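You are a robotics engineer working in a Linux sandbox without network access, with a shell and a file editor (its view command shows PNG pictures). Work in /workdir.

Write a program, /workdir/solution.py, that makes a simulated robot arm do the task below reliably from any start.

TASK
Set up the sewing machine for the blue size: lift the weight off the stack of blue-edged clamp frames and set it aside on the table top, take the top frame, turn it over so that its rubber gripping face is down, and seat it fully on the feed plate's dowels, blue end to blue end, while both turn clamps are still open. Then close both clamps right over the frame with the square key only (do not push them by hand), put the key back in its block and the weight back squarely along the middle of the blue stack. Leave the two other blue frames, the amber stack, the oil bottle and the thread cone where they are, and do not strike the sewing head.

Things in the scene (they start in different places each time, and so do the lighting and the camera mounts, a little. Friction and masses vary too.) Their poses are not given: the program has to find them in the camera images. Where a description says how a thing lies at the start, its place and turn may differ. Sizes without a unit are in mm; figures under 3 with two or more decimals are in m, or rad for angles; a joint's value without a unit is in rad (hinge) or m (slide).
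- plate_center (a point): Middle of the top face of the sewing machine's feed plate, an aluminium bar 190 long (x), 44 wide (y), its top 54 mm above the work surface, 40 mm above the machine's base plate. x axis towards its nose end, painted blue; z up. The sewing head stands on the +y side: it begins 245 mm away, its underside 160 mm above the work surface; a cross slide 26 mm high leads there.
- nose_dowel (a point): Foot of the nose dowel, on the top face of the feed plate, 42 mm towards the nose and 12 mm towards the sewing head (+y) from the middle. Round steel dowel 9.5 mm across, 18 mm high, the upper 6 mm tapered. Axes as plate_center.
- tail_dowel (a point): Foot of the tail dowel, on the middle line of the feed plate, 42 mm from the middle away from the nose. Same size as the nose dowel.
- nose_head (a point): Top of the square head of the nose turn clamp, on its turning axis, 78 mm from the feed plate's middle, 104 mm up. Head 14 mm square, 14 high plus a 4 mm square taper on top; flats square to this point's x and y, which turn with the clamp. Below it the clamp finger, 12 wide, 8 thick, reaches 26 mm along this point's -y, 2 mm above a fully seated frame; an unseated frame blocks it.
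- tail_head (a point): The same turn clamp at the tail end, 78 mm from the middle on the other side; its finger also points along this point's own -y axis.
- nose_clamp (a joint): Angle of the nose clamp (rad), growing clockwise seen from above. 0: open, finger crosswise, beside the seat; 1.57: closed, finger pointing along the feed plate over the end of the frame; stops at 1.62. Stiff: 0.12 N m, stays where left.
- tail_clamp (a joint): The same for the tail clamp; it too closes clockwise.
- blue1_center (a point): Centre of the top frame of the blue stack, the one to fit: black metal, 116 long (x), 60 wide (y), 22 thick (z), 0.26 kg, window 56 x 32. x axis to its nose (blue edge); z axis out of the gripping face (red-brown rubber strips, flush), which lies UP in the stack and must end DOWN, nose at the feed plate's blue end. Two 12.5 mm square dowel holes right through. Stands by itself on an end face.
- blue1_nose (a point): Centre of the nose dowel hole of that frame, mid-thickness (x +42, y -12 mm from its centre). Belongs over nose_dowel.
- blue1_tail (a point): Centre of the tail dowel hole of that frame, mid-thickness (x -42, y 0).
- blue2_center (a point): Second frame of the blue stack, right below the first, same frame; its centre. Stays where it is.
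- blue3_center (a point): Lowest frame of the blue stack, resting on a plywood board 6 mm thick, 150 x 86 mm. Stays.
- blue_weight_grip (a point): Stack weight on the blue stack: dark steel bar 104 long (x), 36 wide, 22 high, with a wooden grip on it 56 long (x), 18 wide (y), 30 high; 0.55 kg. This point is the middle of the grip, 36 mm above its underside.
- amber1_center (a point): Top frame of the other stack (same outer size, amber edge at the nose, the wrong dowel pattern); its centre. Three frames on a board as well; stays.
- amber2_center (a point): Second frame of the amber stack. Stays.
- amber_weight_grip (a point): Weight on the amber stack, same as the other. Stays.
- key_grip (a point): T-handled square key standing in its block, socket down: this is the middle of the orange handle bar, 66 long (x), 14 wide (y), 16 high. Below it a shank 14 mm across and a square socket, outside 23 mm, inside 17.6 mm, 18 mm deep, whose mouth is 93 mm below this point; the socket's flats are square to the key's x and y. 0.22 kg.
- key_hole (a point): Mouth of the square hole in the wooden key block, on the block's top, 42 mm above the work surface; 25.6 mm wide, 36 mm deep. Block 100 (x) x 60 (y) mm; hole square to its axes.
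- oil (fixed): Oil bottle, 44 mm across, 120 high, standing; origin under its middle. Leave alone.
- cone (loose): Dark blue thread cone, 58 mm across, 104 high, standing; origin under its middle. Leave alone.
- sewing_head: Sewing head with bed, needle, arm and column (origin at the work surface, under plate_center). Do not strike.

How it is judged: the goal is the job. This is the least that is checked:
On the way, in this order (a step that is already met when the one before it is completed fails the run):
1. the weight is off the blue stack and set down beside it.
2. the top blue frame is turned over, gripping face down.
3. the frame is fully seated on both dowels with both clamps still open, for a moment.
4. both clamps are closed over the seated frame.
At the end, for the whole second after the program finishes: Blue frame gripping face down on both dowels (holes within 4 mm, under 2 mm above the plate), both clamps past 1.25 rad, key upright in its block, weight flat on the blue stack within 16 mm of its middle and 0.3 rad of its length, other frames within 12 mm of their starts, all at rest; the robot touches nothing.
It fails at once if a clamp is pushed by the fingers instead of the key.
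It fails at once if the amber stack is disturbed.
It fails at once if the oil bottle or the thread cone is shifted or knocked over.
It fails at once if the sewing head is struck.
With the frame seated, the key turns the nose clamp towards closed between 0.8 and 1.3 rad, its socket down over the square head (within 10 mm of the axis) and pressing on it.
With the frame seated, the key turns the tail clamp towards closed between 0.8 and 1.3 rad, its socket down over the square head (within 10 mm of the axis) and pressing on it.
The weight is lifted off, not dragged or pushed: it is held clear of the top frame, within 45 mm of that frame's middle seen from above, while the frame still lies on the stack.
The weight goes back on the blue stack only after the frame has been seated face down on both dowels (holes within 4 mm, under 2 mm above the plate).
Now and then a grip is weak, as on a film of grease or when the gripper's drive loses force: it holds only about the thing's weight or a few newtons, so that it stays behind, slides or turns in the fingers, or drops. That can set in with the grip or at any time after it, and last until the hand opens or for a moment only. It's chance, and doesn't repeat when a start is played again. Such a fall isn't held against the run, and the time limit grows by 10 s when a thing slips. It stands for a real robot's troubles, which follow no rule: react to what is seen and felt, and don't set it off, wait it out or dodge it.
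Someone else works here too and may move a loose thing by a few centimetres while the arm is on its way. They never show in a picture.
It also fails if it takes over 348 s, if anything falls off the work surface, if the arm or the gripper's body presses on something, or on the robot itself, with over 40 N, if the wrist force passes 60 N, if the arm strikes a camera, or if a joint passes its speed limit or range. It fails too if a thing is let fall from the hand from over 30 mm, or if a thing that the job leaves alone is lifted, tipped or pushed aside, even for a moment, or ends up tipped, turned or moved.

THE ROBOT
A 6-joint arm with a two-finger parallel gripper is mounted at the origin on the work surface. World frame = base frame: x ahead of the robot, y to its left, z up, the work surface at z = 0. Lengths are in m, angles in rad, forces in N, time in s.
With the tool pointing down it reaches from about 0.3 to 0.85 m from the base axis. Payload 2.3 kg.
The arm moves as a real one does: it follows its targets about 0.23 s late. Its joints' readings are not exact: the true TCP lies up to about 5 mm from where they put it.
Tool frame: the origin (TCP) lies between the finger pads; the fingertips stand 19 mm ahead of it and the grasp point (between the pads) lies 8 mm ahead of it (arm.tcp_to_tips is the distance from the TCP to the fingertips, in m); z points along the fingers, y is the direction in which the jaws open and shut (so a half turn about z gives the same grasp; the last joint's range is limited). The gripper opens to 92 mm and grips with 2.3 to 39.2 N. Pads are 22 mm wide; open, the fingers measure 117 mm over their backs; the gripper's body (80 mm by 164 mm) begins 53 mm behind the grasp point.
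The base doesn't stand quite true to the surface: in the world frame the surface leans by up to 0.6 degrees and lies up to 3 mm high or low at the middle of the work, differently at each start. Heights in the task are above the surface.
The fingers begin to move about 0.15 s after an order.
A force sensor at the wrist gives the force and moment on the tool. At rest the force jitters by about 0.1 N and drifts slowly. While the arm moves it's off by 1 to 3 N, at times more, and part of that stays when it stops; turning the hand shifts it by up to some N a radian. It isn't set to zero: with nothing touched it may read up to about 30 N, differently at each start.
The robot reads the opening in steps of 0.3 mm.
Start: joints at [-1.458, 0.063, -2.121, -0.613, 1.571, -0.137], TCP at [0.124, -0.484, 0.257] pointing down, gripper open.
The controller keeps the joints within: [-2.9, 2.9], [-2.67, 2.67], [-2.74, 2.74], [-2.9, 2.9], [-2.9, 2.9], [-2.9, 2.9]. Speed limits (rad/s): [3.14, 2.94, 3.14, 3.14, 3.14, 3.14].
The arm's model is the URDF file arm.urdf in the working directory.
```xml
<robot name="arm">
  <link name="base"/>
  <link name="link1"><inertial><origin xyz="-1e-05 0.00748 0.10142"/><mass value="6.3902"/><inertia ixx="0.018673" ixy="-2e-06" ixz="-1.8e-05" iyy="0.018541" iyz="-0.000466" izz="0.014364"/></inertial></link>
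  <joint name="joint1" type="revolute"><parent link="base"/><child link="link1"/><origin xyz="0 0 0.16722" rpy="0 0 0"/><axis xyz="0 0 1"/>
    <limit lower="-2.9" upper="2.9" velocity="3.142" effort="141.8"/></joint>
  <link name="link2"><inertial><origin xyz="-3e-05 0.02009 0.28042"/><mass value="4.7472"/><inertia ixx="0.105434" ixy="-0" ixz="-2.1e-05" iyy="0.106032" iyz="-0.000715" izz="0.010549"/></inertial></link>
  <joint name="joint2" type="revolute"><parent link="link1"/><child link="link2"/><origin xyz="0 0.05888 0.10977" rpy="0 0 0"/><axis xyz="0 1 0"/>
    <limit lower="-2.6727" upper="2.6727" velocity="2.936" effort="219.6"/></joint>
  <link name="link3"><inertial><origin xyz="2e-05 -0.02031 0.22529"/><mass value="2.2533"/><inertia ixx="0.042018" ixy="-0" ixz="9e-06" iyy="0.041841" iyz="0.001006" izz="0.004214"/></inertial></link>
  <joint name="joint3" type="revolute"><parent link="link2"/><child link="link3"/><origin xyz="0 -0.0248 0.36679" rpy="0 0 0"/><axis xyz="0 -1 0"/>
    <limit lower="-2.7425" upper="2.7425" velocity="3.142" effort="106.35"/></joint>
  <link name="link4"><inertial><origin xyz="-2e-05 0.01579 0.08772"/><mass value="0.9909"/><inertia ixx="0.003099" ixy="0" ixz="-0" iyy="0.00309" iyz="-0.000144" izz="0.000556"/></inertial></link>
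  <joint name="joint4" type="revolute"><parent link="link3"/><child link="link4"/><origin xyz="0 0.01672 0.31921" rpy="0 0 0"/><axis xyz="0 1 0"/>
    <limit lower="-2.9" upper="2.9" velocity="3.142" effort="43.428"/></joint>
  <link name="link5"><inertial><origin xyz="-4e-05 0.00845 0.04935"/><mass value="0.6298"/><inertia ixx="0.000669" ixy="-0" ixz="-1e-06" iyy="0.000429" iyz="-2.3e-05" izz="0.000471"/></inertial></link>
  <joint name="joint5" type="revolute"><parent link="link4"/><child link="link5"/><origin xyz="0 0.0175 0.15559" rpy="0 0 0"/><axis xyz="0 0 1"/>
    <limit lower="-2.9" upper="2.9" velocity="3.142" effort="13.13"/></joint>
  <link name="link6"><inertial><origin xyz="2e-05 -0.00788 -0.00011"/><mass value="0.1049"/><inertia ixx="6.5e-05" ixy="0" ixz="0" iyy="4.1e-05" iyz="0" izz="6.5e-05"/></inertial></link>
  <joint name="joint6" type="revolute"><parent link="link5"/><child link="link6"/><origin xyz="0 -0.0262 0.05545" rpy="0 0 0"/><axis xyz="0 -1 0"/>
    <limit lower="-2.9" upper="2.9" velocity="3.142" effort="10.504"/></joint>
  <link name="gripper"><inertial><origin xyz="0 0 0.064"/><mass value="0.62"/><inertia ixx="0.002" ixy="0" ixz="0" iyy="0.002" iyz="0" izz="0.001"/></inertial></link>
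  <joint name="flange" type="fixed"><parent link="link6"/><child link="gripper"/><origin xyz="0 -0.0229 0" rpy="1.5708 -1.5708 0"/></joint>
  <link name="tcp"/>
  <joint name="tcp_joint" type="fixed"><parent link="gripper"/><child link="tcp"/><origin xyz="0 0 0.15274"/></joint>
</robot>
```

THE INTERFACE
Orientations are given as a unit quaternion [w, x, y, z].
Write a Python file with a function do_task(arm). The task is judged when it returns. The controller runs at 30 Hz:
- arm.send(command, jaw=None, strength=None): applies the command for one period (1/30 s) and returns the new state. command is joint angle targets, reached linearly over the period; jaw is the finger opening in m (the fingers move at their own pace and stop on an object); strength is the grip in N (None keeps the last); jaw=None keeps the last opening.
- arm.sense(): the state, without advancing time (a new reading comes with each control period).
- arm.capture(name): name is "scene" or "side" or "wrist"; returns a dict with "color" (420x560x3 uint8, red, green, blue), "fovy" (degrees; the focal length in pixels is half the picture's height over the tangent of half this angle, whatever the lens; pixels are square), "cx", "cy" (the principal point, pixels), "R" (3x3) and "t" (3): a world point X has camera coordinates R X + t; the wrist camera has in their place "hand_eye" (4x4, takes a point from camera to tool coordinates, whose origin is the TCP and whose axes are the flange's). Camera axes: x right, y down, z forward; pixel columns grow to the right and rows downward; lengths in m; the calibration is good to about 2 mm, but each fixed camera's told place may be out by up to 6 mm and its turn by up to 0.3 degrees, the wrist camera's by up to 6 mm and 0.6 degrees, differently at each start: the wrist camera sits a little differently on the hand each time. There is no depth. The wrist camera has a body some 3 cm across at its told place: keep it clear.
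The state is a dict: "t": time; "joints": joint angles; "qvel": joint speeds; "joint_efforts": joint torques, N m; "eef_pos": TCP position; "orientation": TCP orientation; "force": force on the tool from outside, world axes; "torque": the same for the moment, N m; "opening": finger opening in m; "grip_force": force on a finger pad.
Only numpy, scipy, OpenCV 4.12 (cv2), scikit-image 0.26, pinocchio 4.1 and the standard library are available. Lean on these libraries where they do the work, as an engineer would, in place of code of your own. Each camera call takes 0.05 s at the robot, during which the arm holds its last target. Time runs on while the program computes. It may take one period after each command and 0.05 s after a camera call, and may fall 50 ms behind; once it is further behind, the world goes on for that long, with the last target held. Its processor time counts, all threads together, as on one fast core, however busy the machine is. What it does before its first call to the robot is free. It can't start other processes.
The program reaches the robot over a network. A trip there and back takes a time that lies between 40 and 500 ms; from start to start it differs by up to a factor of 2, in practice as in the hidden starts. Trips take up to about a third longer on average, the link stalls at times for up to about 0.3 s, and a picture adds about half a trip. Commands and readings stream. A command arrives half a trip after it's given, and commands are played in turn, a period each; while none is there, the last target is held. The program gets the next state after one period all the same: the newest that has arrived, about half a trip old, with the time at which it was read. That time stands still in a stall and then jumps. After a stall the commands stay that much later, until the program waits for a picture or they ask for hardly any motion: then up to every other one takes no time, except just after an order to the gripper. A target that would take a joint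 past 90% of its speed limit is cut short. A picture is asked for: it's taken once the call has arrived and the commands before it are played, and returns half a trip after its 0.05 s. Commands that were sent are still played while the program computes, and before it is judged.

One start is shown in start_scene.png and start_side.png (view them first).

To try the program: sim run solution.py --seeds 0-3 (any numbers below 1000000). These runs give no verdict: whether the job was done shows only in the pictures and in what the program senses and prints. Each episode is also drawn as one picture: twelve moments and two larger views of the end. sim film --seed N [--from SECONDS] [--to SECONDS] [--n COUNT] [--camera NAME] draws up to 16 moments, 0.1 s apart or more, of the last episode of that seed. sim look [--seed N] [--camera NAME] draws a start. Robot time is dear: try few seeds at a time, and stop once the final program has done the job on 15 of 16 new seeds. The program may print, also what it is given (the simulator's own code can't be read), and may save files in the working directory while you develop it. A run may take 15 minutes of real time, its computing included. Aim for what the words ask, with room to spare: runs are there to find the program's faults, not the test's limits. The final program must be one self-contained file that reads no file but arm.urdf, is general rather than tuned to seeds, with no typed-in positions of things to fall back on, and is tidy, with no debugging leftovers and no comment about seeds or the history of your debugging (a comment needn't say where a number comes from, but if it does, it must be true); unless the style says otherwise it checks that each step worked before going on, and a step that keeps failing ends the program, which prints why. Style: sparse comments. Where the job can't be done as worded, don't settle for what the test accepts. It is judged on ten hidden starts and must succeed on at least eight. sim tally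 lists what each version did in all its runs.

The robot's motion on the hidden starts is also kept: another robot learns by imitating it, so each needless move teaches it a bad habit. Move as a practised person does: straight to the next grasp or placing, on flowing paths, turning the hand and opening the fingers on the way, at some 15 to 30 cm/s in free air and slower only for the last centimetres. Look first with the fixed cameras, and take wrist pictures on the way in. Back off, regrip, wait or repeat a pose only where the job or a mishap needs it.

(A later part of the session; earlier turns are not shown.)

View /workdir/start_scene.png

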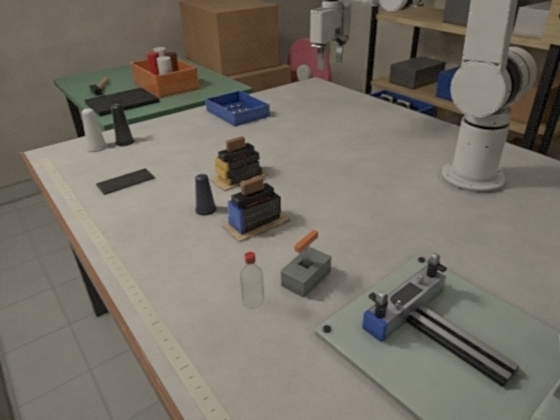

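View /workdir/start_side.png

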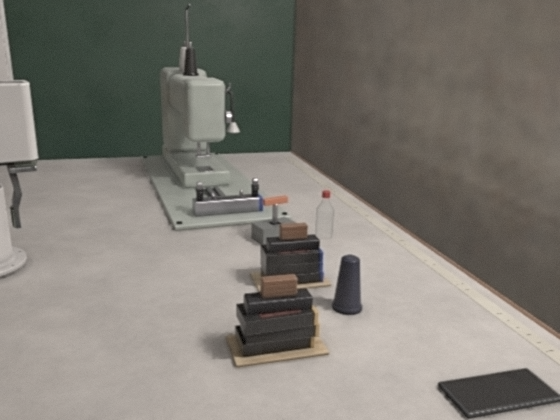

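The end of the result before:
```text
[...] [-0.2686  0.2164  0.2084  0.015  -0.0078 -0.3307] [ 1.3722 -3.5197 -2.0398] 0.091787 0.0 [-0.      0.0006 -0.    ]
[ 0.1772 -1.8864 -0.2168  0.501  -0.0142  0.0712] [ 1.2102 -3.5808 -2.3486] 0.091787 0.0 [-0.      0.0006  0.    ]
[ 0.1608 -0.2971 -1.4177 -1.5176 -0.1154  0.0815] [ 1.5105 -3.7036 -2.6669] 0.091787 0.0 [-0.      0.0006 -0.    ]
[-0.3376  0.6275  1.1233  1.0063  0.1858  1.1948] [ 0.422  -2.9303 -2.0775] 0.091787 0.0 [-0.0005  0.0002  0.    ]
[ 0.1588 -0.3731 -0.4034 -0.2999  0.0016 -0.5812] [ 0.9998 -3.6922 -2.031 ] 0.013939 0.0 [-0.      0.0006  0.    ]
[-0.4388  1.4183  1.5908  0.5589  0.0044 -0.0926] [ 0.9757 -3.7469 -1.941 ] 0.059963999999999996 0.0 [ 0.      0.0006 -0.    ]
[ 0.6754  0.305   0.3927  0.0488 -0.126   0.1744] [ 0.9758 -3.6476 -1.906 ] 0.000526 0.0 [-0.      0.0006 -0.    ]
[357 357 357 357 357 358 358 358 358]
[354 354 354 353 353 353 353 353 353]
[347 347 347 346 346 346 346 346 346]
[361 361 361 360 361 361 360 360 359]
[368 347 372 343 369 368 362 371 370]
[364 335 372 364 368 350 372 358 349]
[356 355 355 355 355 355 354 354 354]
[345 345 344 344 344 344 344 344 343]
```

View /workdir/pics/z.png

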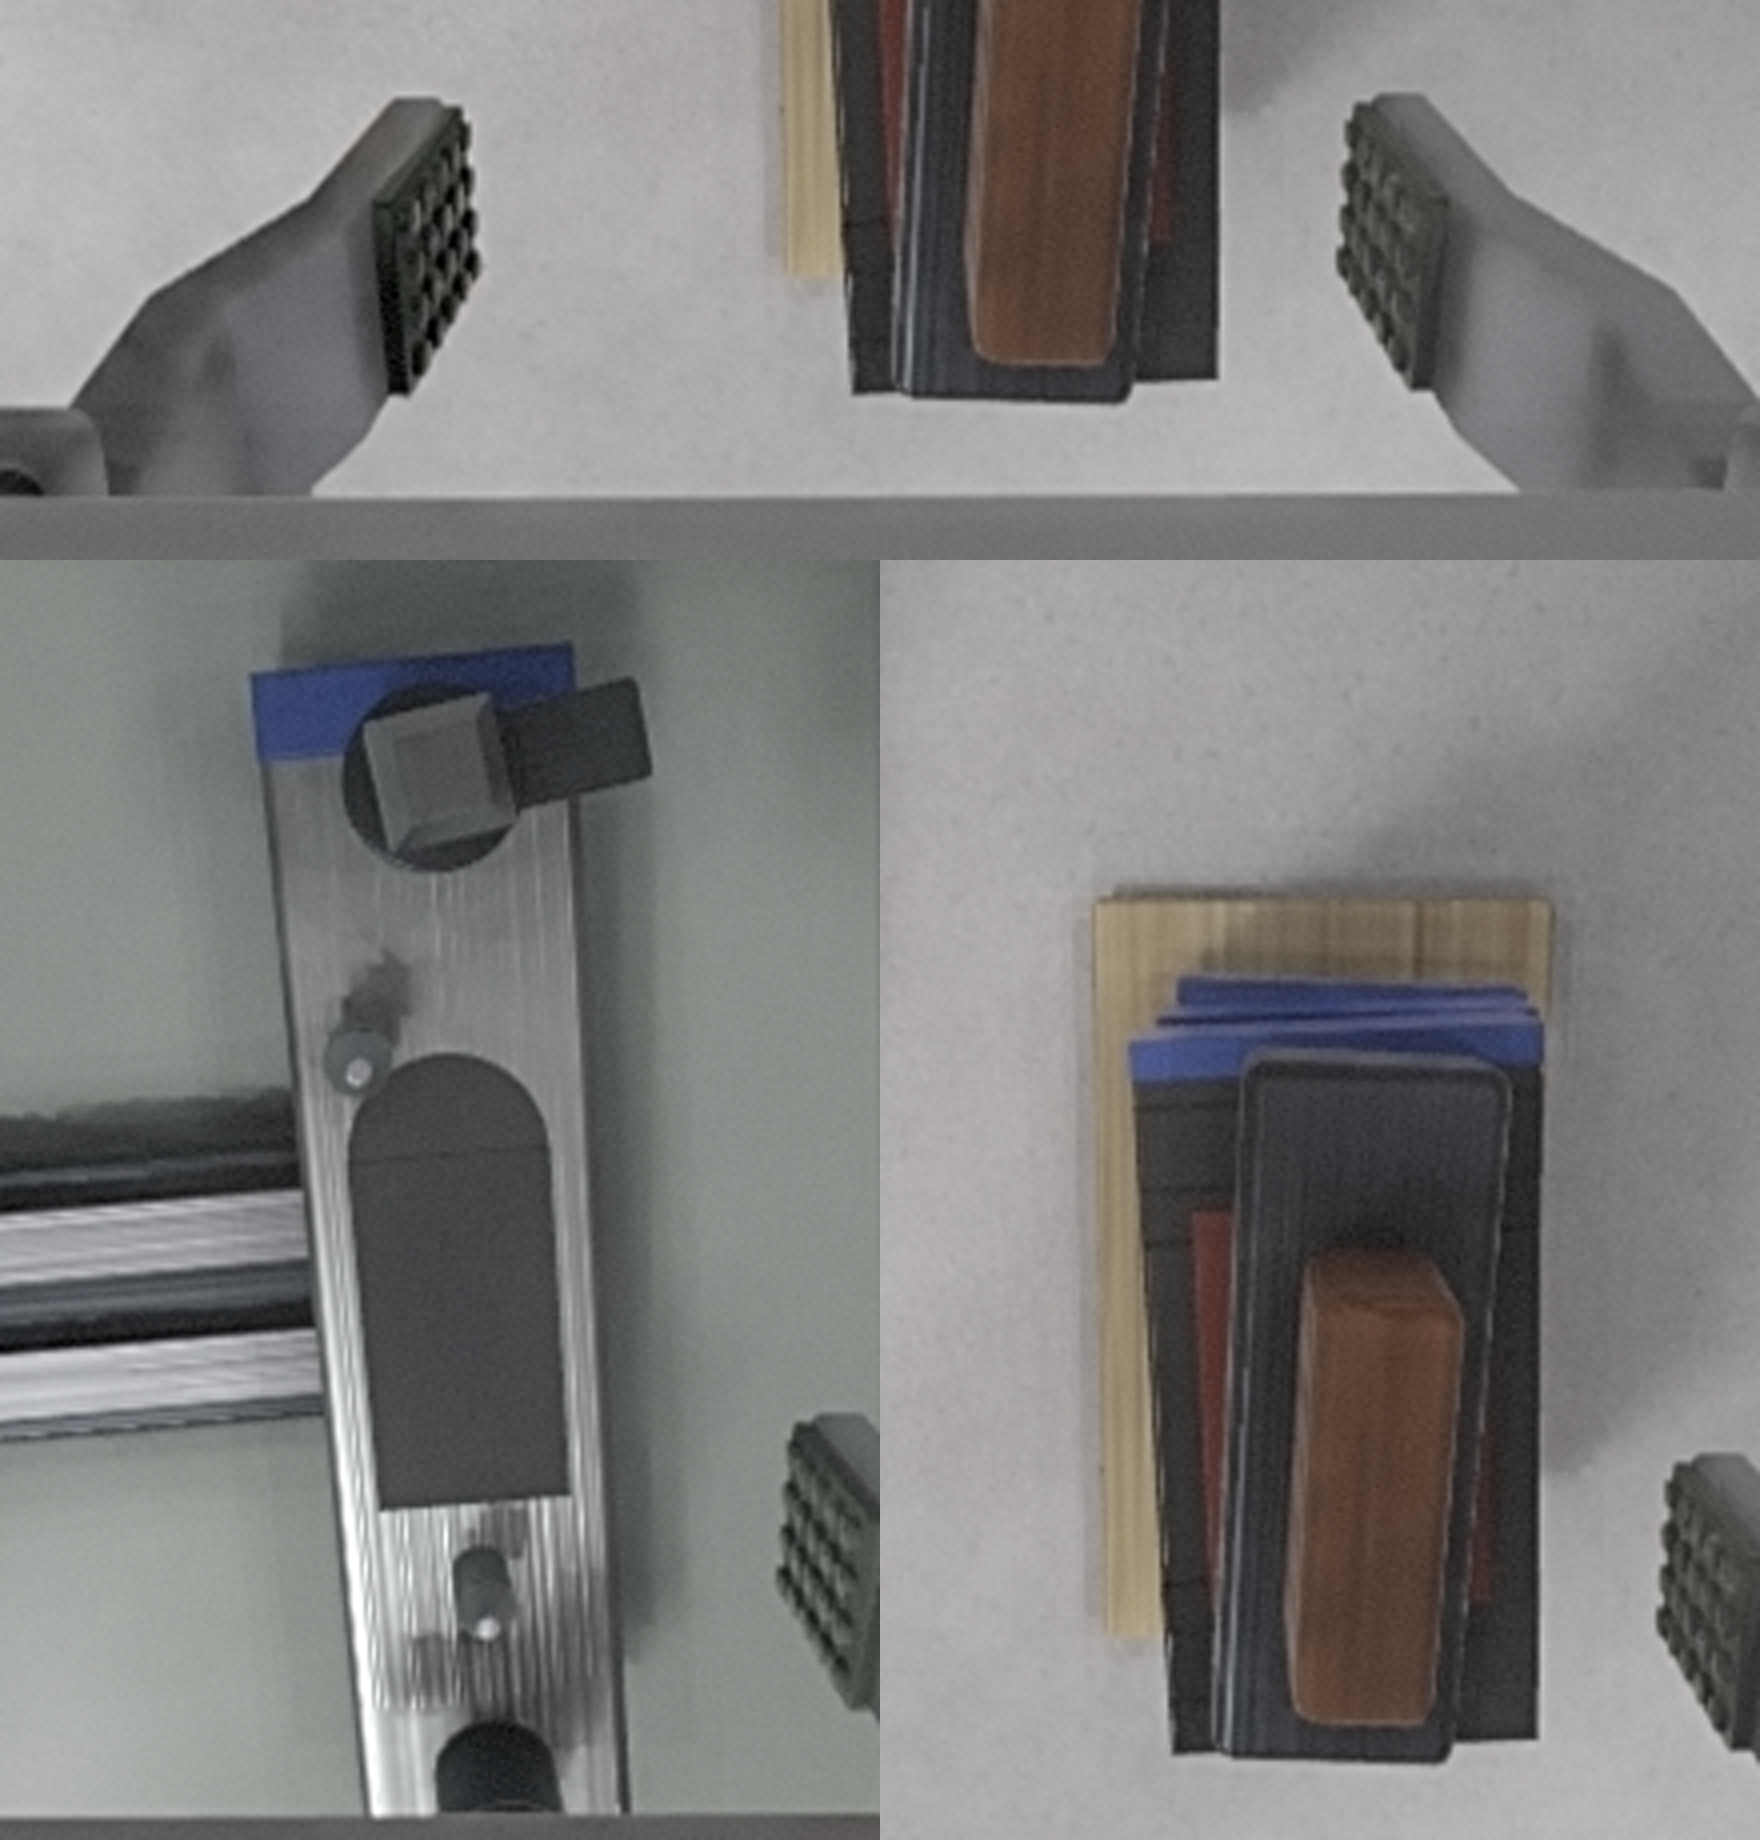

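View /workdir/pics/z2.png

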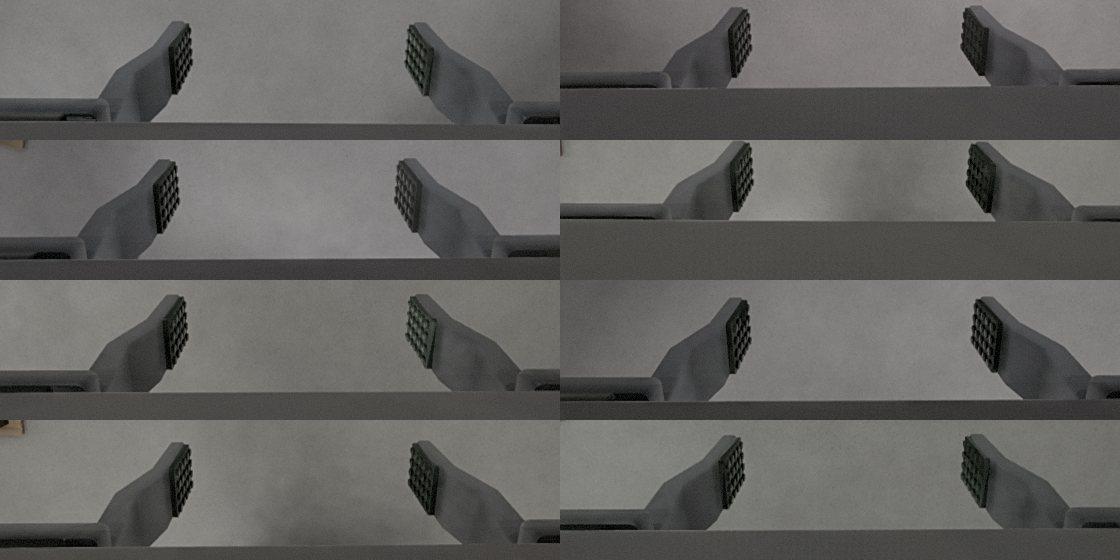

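```bash
cd /workdir; cat > dev/dyn.py <<'E'
import pickle,numpy as np
from scipy.optimize import least_squares
from scipy.signal import lsim
np.set_printoptions(precision=4,suppress=True,linewidth=160)
d=pickle.load(open('data/t_5338.pkl','rb'));L=d['log']
t=np.array([s['t'] for c,s in L]);C=np.array([c for c,s in L]);Q=np.array([s['joints'] for c,s in L])
ts=[s['state']['t'] for s in d['shots']]
prev=0
for k,T in enumerate(ts):
    I=np.where((t>prev)&(t<T))[0];prev=T
    j=abs(C[I[-1]]-C[I[0]]).argmax();c=C[I,j];tt=np.arange(len(I))/30
    tq=np.r_[t[I],T]-t[I[0]];q=np.r_[Q[I,j],d['shots'][k]['state']['joints'][j]]
    g=np.arange(0,5,1/120);u=np.interp(g,tt,c)-c[0]
    def r(p):
        y=lsim(([1],[p[1]*p[2],p[1]+p[2],1]),u,g)[1]+c[0]
        return np.interp(tq-p[0],g,y)-q
    s=least_squares(r,[.3,.15,.03]);print(k,j,round(c[-1]-c[0],2),s.x,np.abs(s.fun).max().round(4),'state after end of cmds',round(tq[-1]-s.x[0]-tt[-1],3), (q[-1]-c[-1]).round(4))
E
python dev/dyn.py
```

```text
0 5 -0.69 [0.4539 0.15   0.0242] 0.0012 state after end of cmds 0.171 0.0002
1 3 -0.21 [0.3655 0.1209 0.121 ] 0.0018 state after end of cmds 0.226 0.0004
2 3 0.68 [0.3718 0.1221 0.1221] 0.0063 state after end of cmds 0.245 -0.0014
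3 5 -1.35 [0.3919 0.1071 0.1071] 0.0034 state after end of cmds 0.233 0.0004
4 5 1.97 [0.4058 0.1054 0.1054] 0.0106 state after end of cmds 0.186 -0.0002
5 1 0.19 [0.4435 0.0737 0.0737] 0.0017 state after end of cmds 0.09 -0.0018
6 3 0.89 [0.4382 0.1512 0.    ] 0.0022 state after end of cmds 0.137 -0.0012
7 5 -1.2 [0.4177 0.0997 0.0997] 0.0018 state after end of cmds 0.207 0.0005
8 5 1.49 [0.3824 0.1006 0.1006] 0.0016 state after end of cmds 0.209 -0.0003
9 1 0.21 [0.5083 0.1    0.003 ] 0.0017 state after end of cmds 0.05 -0.0019
10 3 0.82 [0.4125 0.0984 0.0984] 0.0022 state after end of cmds 0.154 -0.0015
11 5 -1.15 [0.4882 0.0807 0.1147] 0.0002 state after end of cmds 0.095 0.0012
12 5 1.17 [0.3539 0.1182 0.1182] 0.0059 state after end of cmds 0.238 -0.0006
13 2 -0.5 [0.4633 0.     0.1221] 0.0014 state after end of cmds 0.137 0.0016
14 0 -0.76 [0.4318 0.0877 0.0877] 0.0006 state after end of cmds 0.185 0.0007
scipy/signal/_ltisys.py:1970: RuntimeWarning: overflow encountered in matmul
  xout[i] = xout[i-1] @ Ad + U[i-1] @ Bd0 + U[i] @ Bd1
scipy/signal/_ltisys.py:1972: RuntimeWarning: invalid value encountered in matmul
  yout = squeeze(xout @ C.T) + squeeze(U @ D.T)
scipy/signal/_ltisys.py:1972: RuntimeWarning: overflow encountered in matmul
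  yout = squeeze(xout @ C.T) + squeeze(U @ D.T)
scipy/linalg/_matfuncs.py:389: RuntimeWarning: overflow encountered in matmul
  eAw = eAw @ eAw
scipy/linalg/_matfuncs.py:389: RuntimeWarning: invalid value encountered in matmul
  eAw = eAw @ eAw
scipy/optimize/_lsq/trf.py:527: RuntimeWarning: overflow encountered in dot
  cost_new = 0.5 * np.dot(f_new, f_new)
```

```bash
cd /workdir; cat > dev/meas.py <<'E'
import pickle,glob,cv2,numpy as np,sys
sys.path.insert(0,'dev')
from tour import fk
from scipy.optimize import least_squares
from scipy.spatial.transform import Rotation as Ro
np.set_printoptions(precision=2,suppress=True,linewidth=160)
d=pickle.load(open('data/t_5338.pkl','rb'));S=d['shots']
c=S[8];f=210/np.tan(np.radians(c['fovy'])/2);K=np.array([[f,0,c['cx']],[0,f,c['cy']],[0,0,1]])
cv2.imwrite('pics/z.png',np.hstack([cv2.resize(S[i]['color'][0:360,200:440],None,fx=4,fy=4,interpolation=cv2.INTER_CUBIC) for i in (8,13)])[...,::-1])
E
python dev/meas.py
```

View /workdir/pics/z.png

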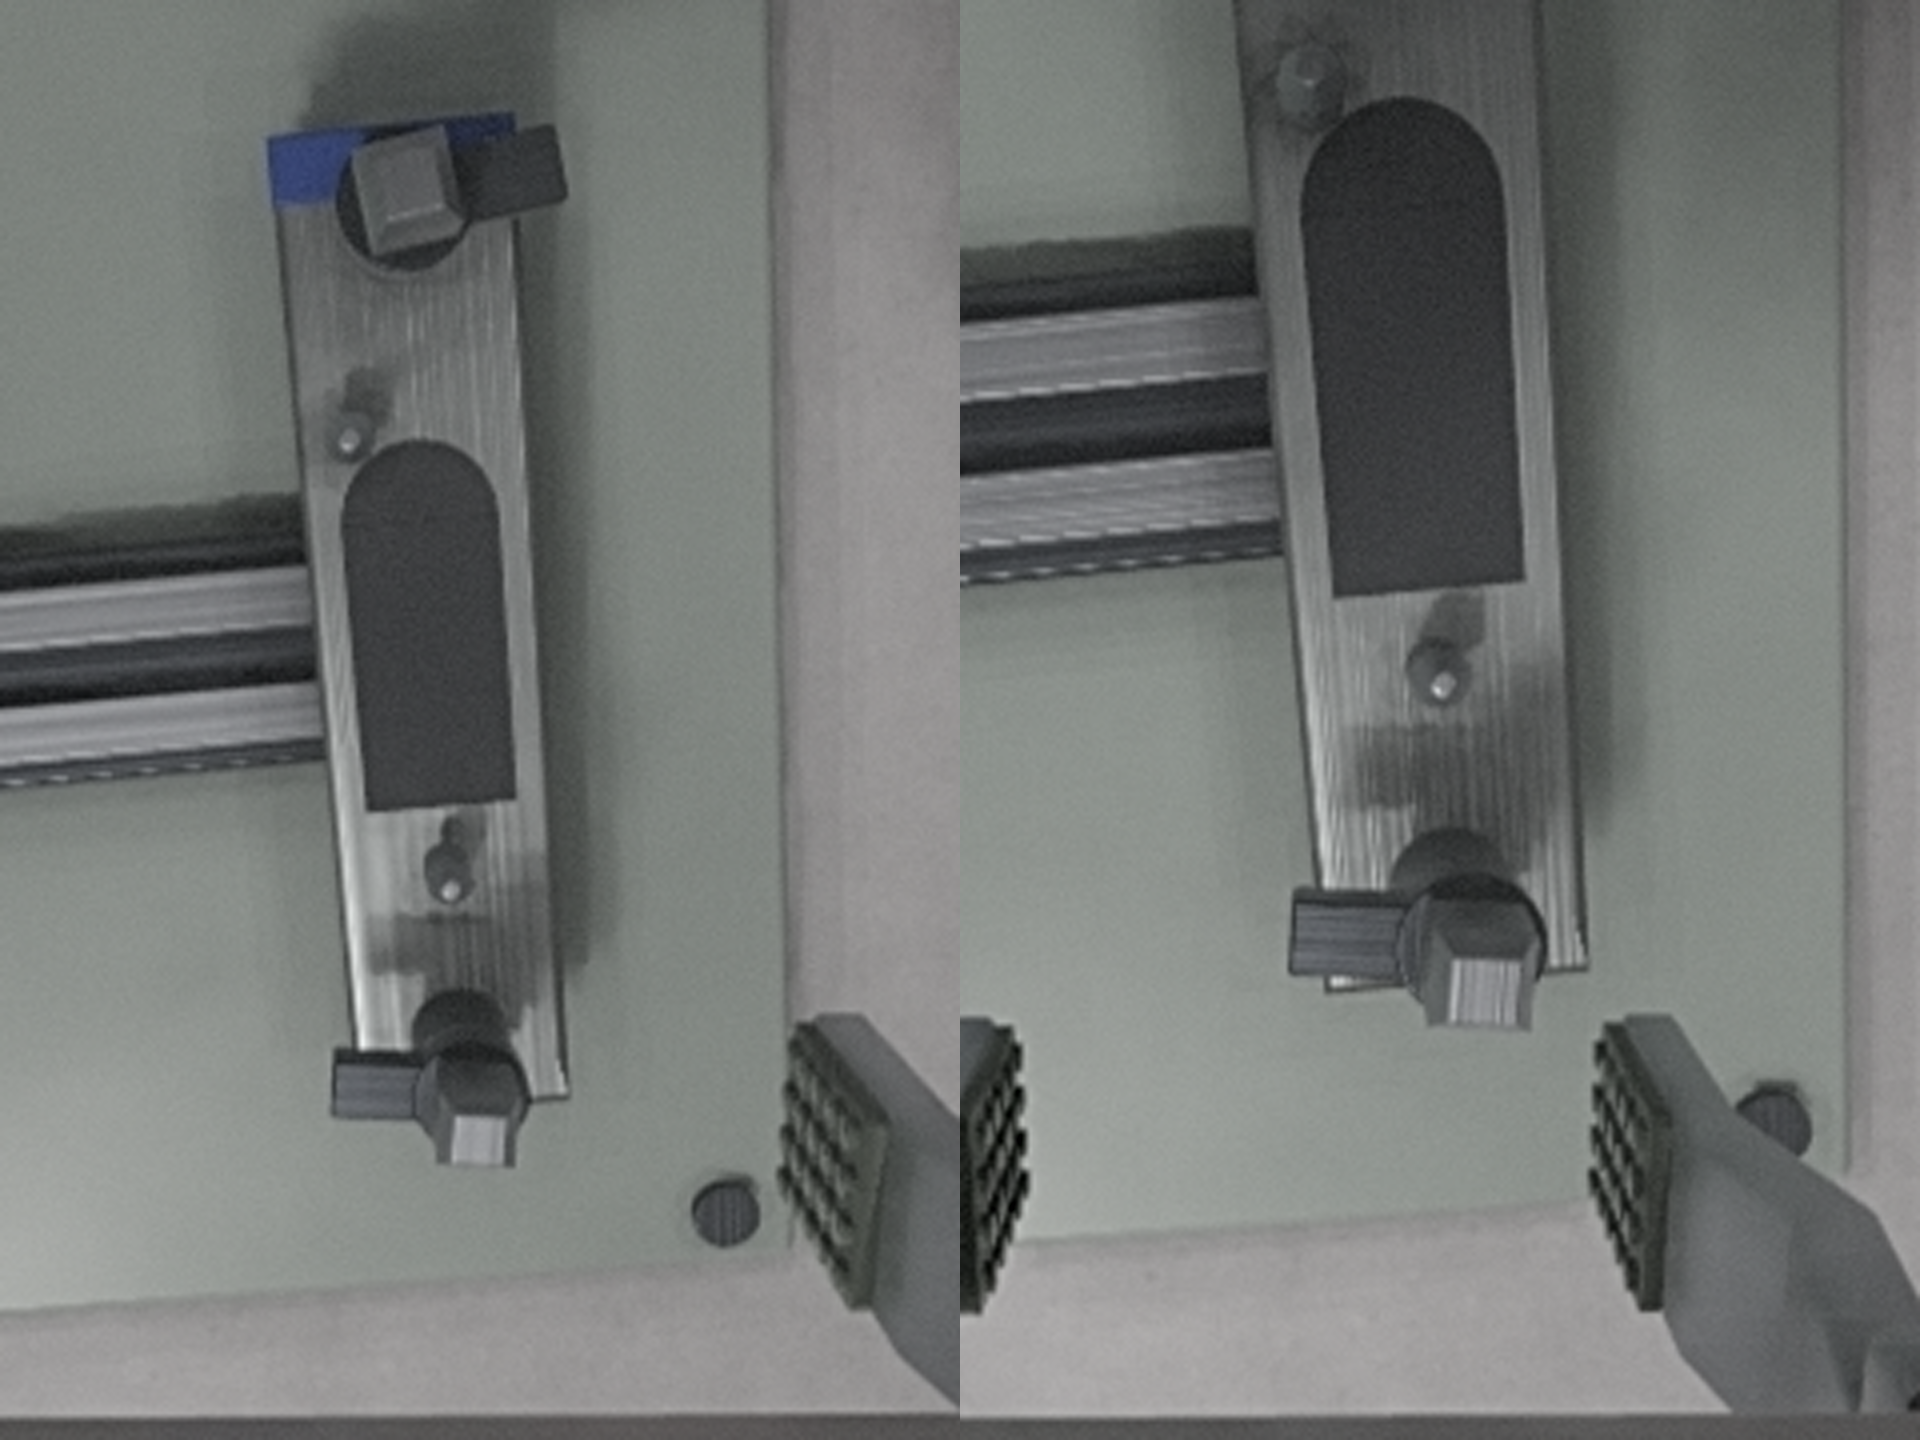

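```bash
cd /workdir; cat >> dev/meas.py <<'E'
uv=np.array([(267,136),(513,112),(569,1098),(478,1138),(350,439),(451,888),(412,180)],float);uv=(uv+.5)/4-.5+[200,0]
X=np.array([(95,22,0),(95,-22,0),(-95,-22,0),(-78,0,50),(42,12,18),(-42,0,18),(78,0,50)],float)
ok,r,t=cv2.solvePnP(X,uv,K,None,flags=cv2.SOLVEPNP_SQPNP);r,t=cv2.solvePnPRefineLM(X,uv,K,None,r,t)
print(cv2.projectPoints(X,r,t,K,None)[0][:,0]-uv)
R=cv2.Rodrigues(r)[0];t=t.ravel();o=-R.T@t
T=np.eye(4);T[:3,:3]=R;T[:3,3]=t/1000;W=fk(c['state']['joints'])@c['hand_eye']@T;print(W[:3,3]*1000,Ro.from_matrix(W[:3,:3]).as_euler('xyz',True))
def bp(u,v,z,zoom=True):
    if zoom:u,v=(u+.5)/4-.5+200,(v+.5)/4-.5
    dd=R.T@np.linalg.solve(K,[u,v,1]);return o+dd*(z-o[2])/dd[2]
for n,a in dict(archl=(366,811,0),archr=(515,799,0),top=(418,440,0),sl=(342,520,0),sr=(499,510,0),blue=(272,208,0),bolt=(726,1213,-37),corner=(792,1256,-40),edge=(772,200,-40),edge2=(0,1310,-40),r1=(300,565,-28),r2=(300,628,-28),r3=(310,683,-28),r4=(310,740,-28),ht=(452,1115,50),ht2=(504,1162,50),hub=(405,270,32),f=(333,1050,32),f2=(333,1116,32),post=(458,990,0)).items():print(n,bp(*a))
print(bp(1183-1120,993-840,-28,False),bp(1187-1120,1040-840,-28,False))
# other views, by kinematics
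for i,pts in ((12,[(381,96,-37),(404,65,-40)]),(4,[(727-560,541-420,-37),(749-560,516-420,-40)])):
    Tc=np.linalg.inv(fk(S[i]['state']['joints'])@c['hand_eye'])@W;R=Tc[:3,:3];o=-R.T@Tc[:3,3]*1000
    for p in pts:print(i,bp(*p,False))
E
python dev/meas.py
```

```text
[[ 0.07  0.01]
 [ 0.17  0.18]
 [-0.25 -0.06]
 [ 0.29  0.16]
 [-0.09 -0.63]
 [ 0.07  0.11]
 [-0.25  0.21]]
[563.1  211.31  53.  ] [0.15 0.35 4.98]
archl [-30.02  14.79   0.  ]
archr [-30.18 -14.79   0.  ]
top [40.23 -0.83  0.  ]
sl [26.86 14.59  0.  ]
sr [ 26.1  -15.11   0.  ]
blue [82.98 22.35  0.  ]
bolt [-145.41  -62.75  -37.  ]
corner [-160.11  -79.17  -40.  ]
edge [ 81.11 -78.66 -40.  ]
edge2 [-157.58  114.85  -40.  ]
r1 [ 16.98  24.14 -28.  ]
r2 [  3.91  25.37 -28.  ]
r3 [ -7.91  24.35 -28.  ]
r4 [-20.19  25.49 -28.  ]
ht [-73.13   4.4   50.  ]
ht2 [-82.83  -4.03  50.  ]
hub [67.29  0.93 32.  ]
f [-66.75  24.58  32.  ]
f2 [-79.87  25.75  32.  ]
post [-69.21  -0.8    0.  ]
[ 22.56 202.17 -28.  ] [-17.66 208.04 -28.  ]
12 [144.69 -62.87 -37.  ]
12 [164.07 -80.06 -40.  ]
4 [144.24 -62.05 -37.  ]
4 [163.15 -83.2  -40.  ]
```

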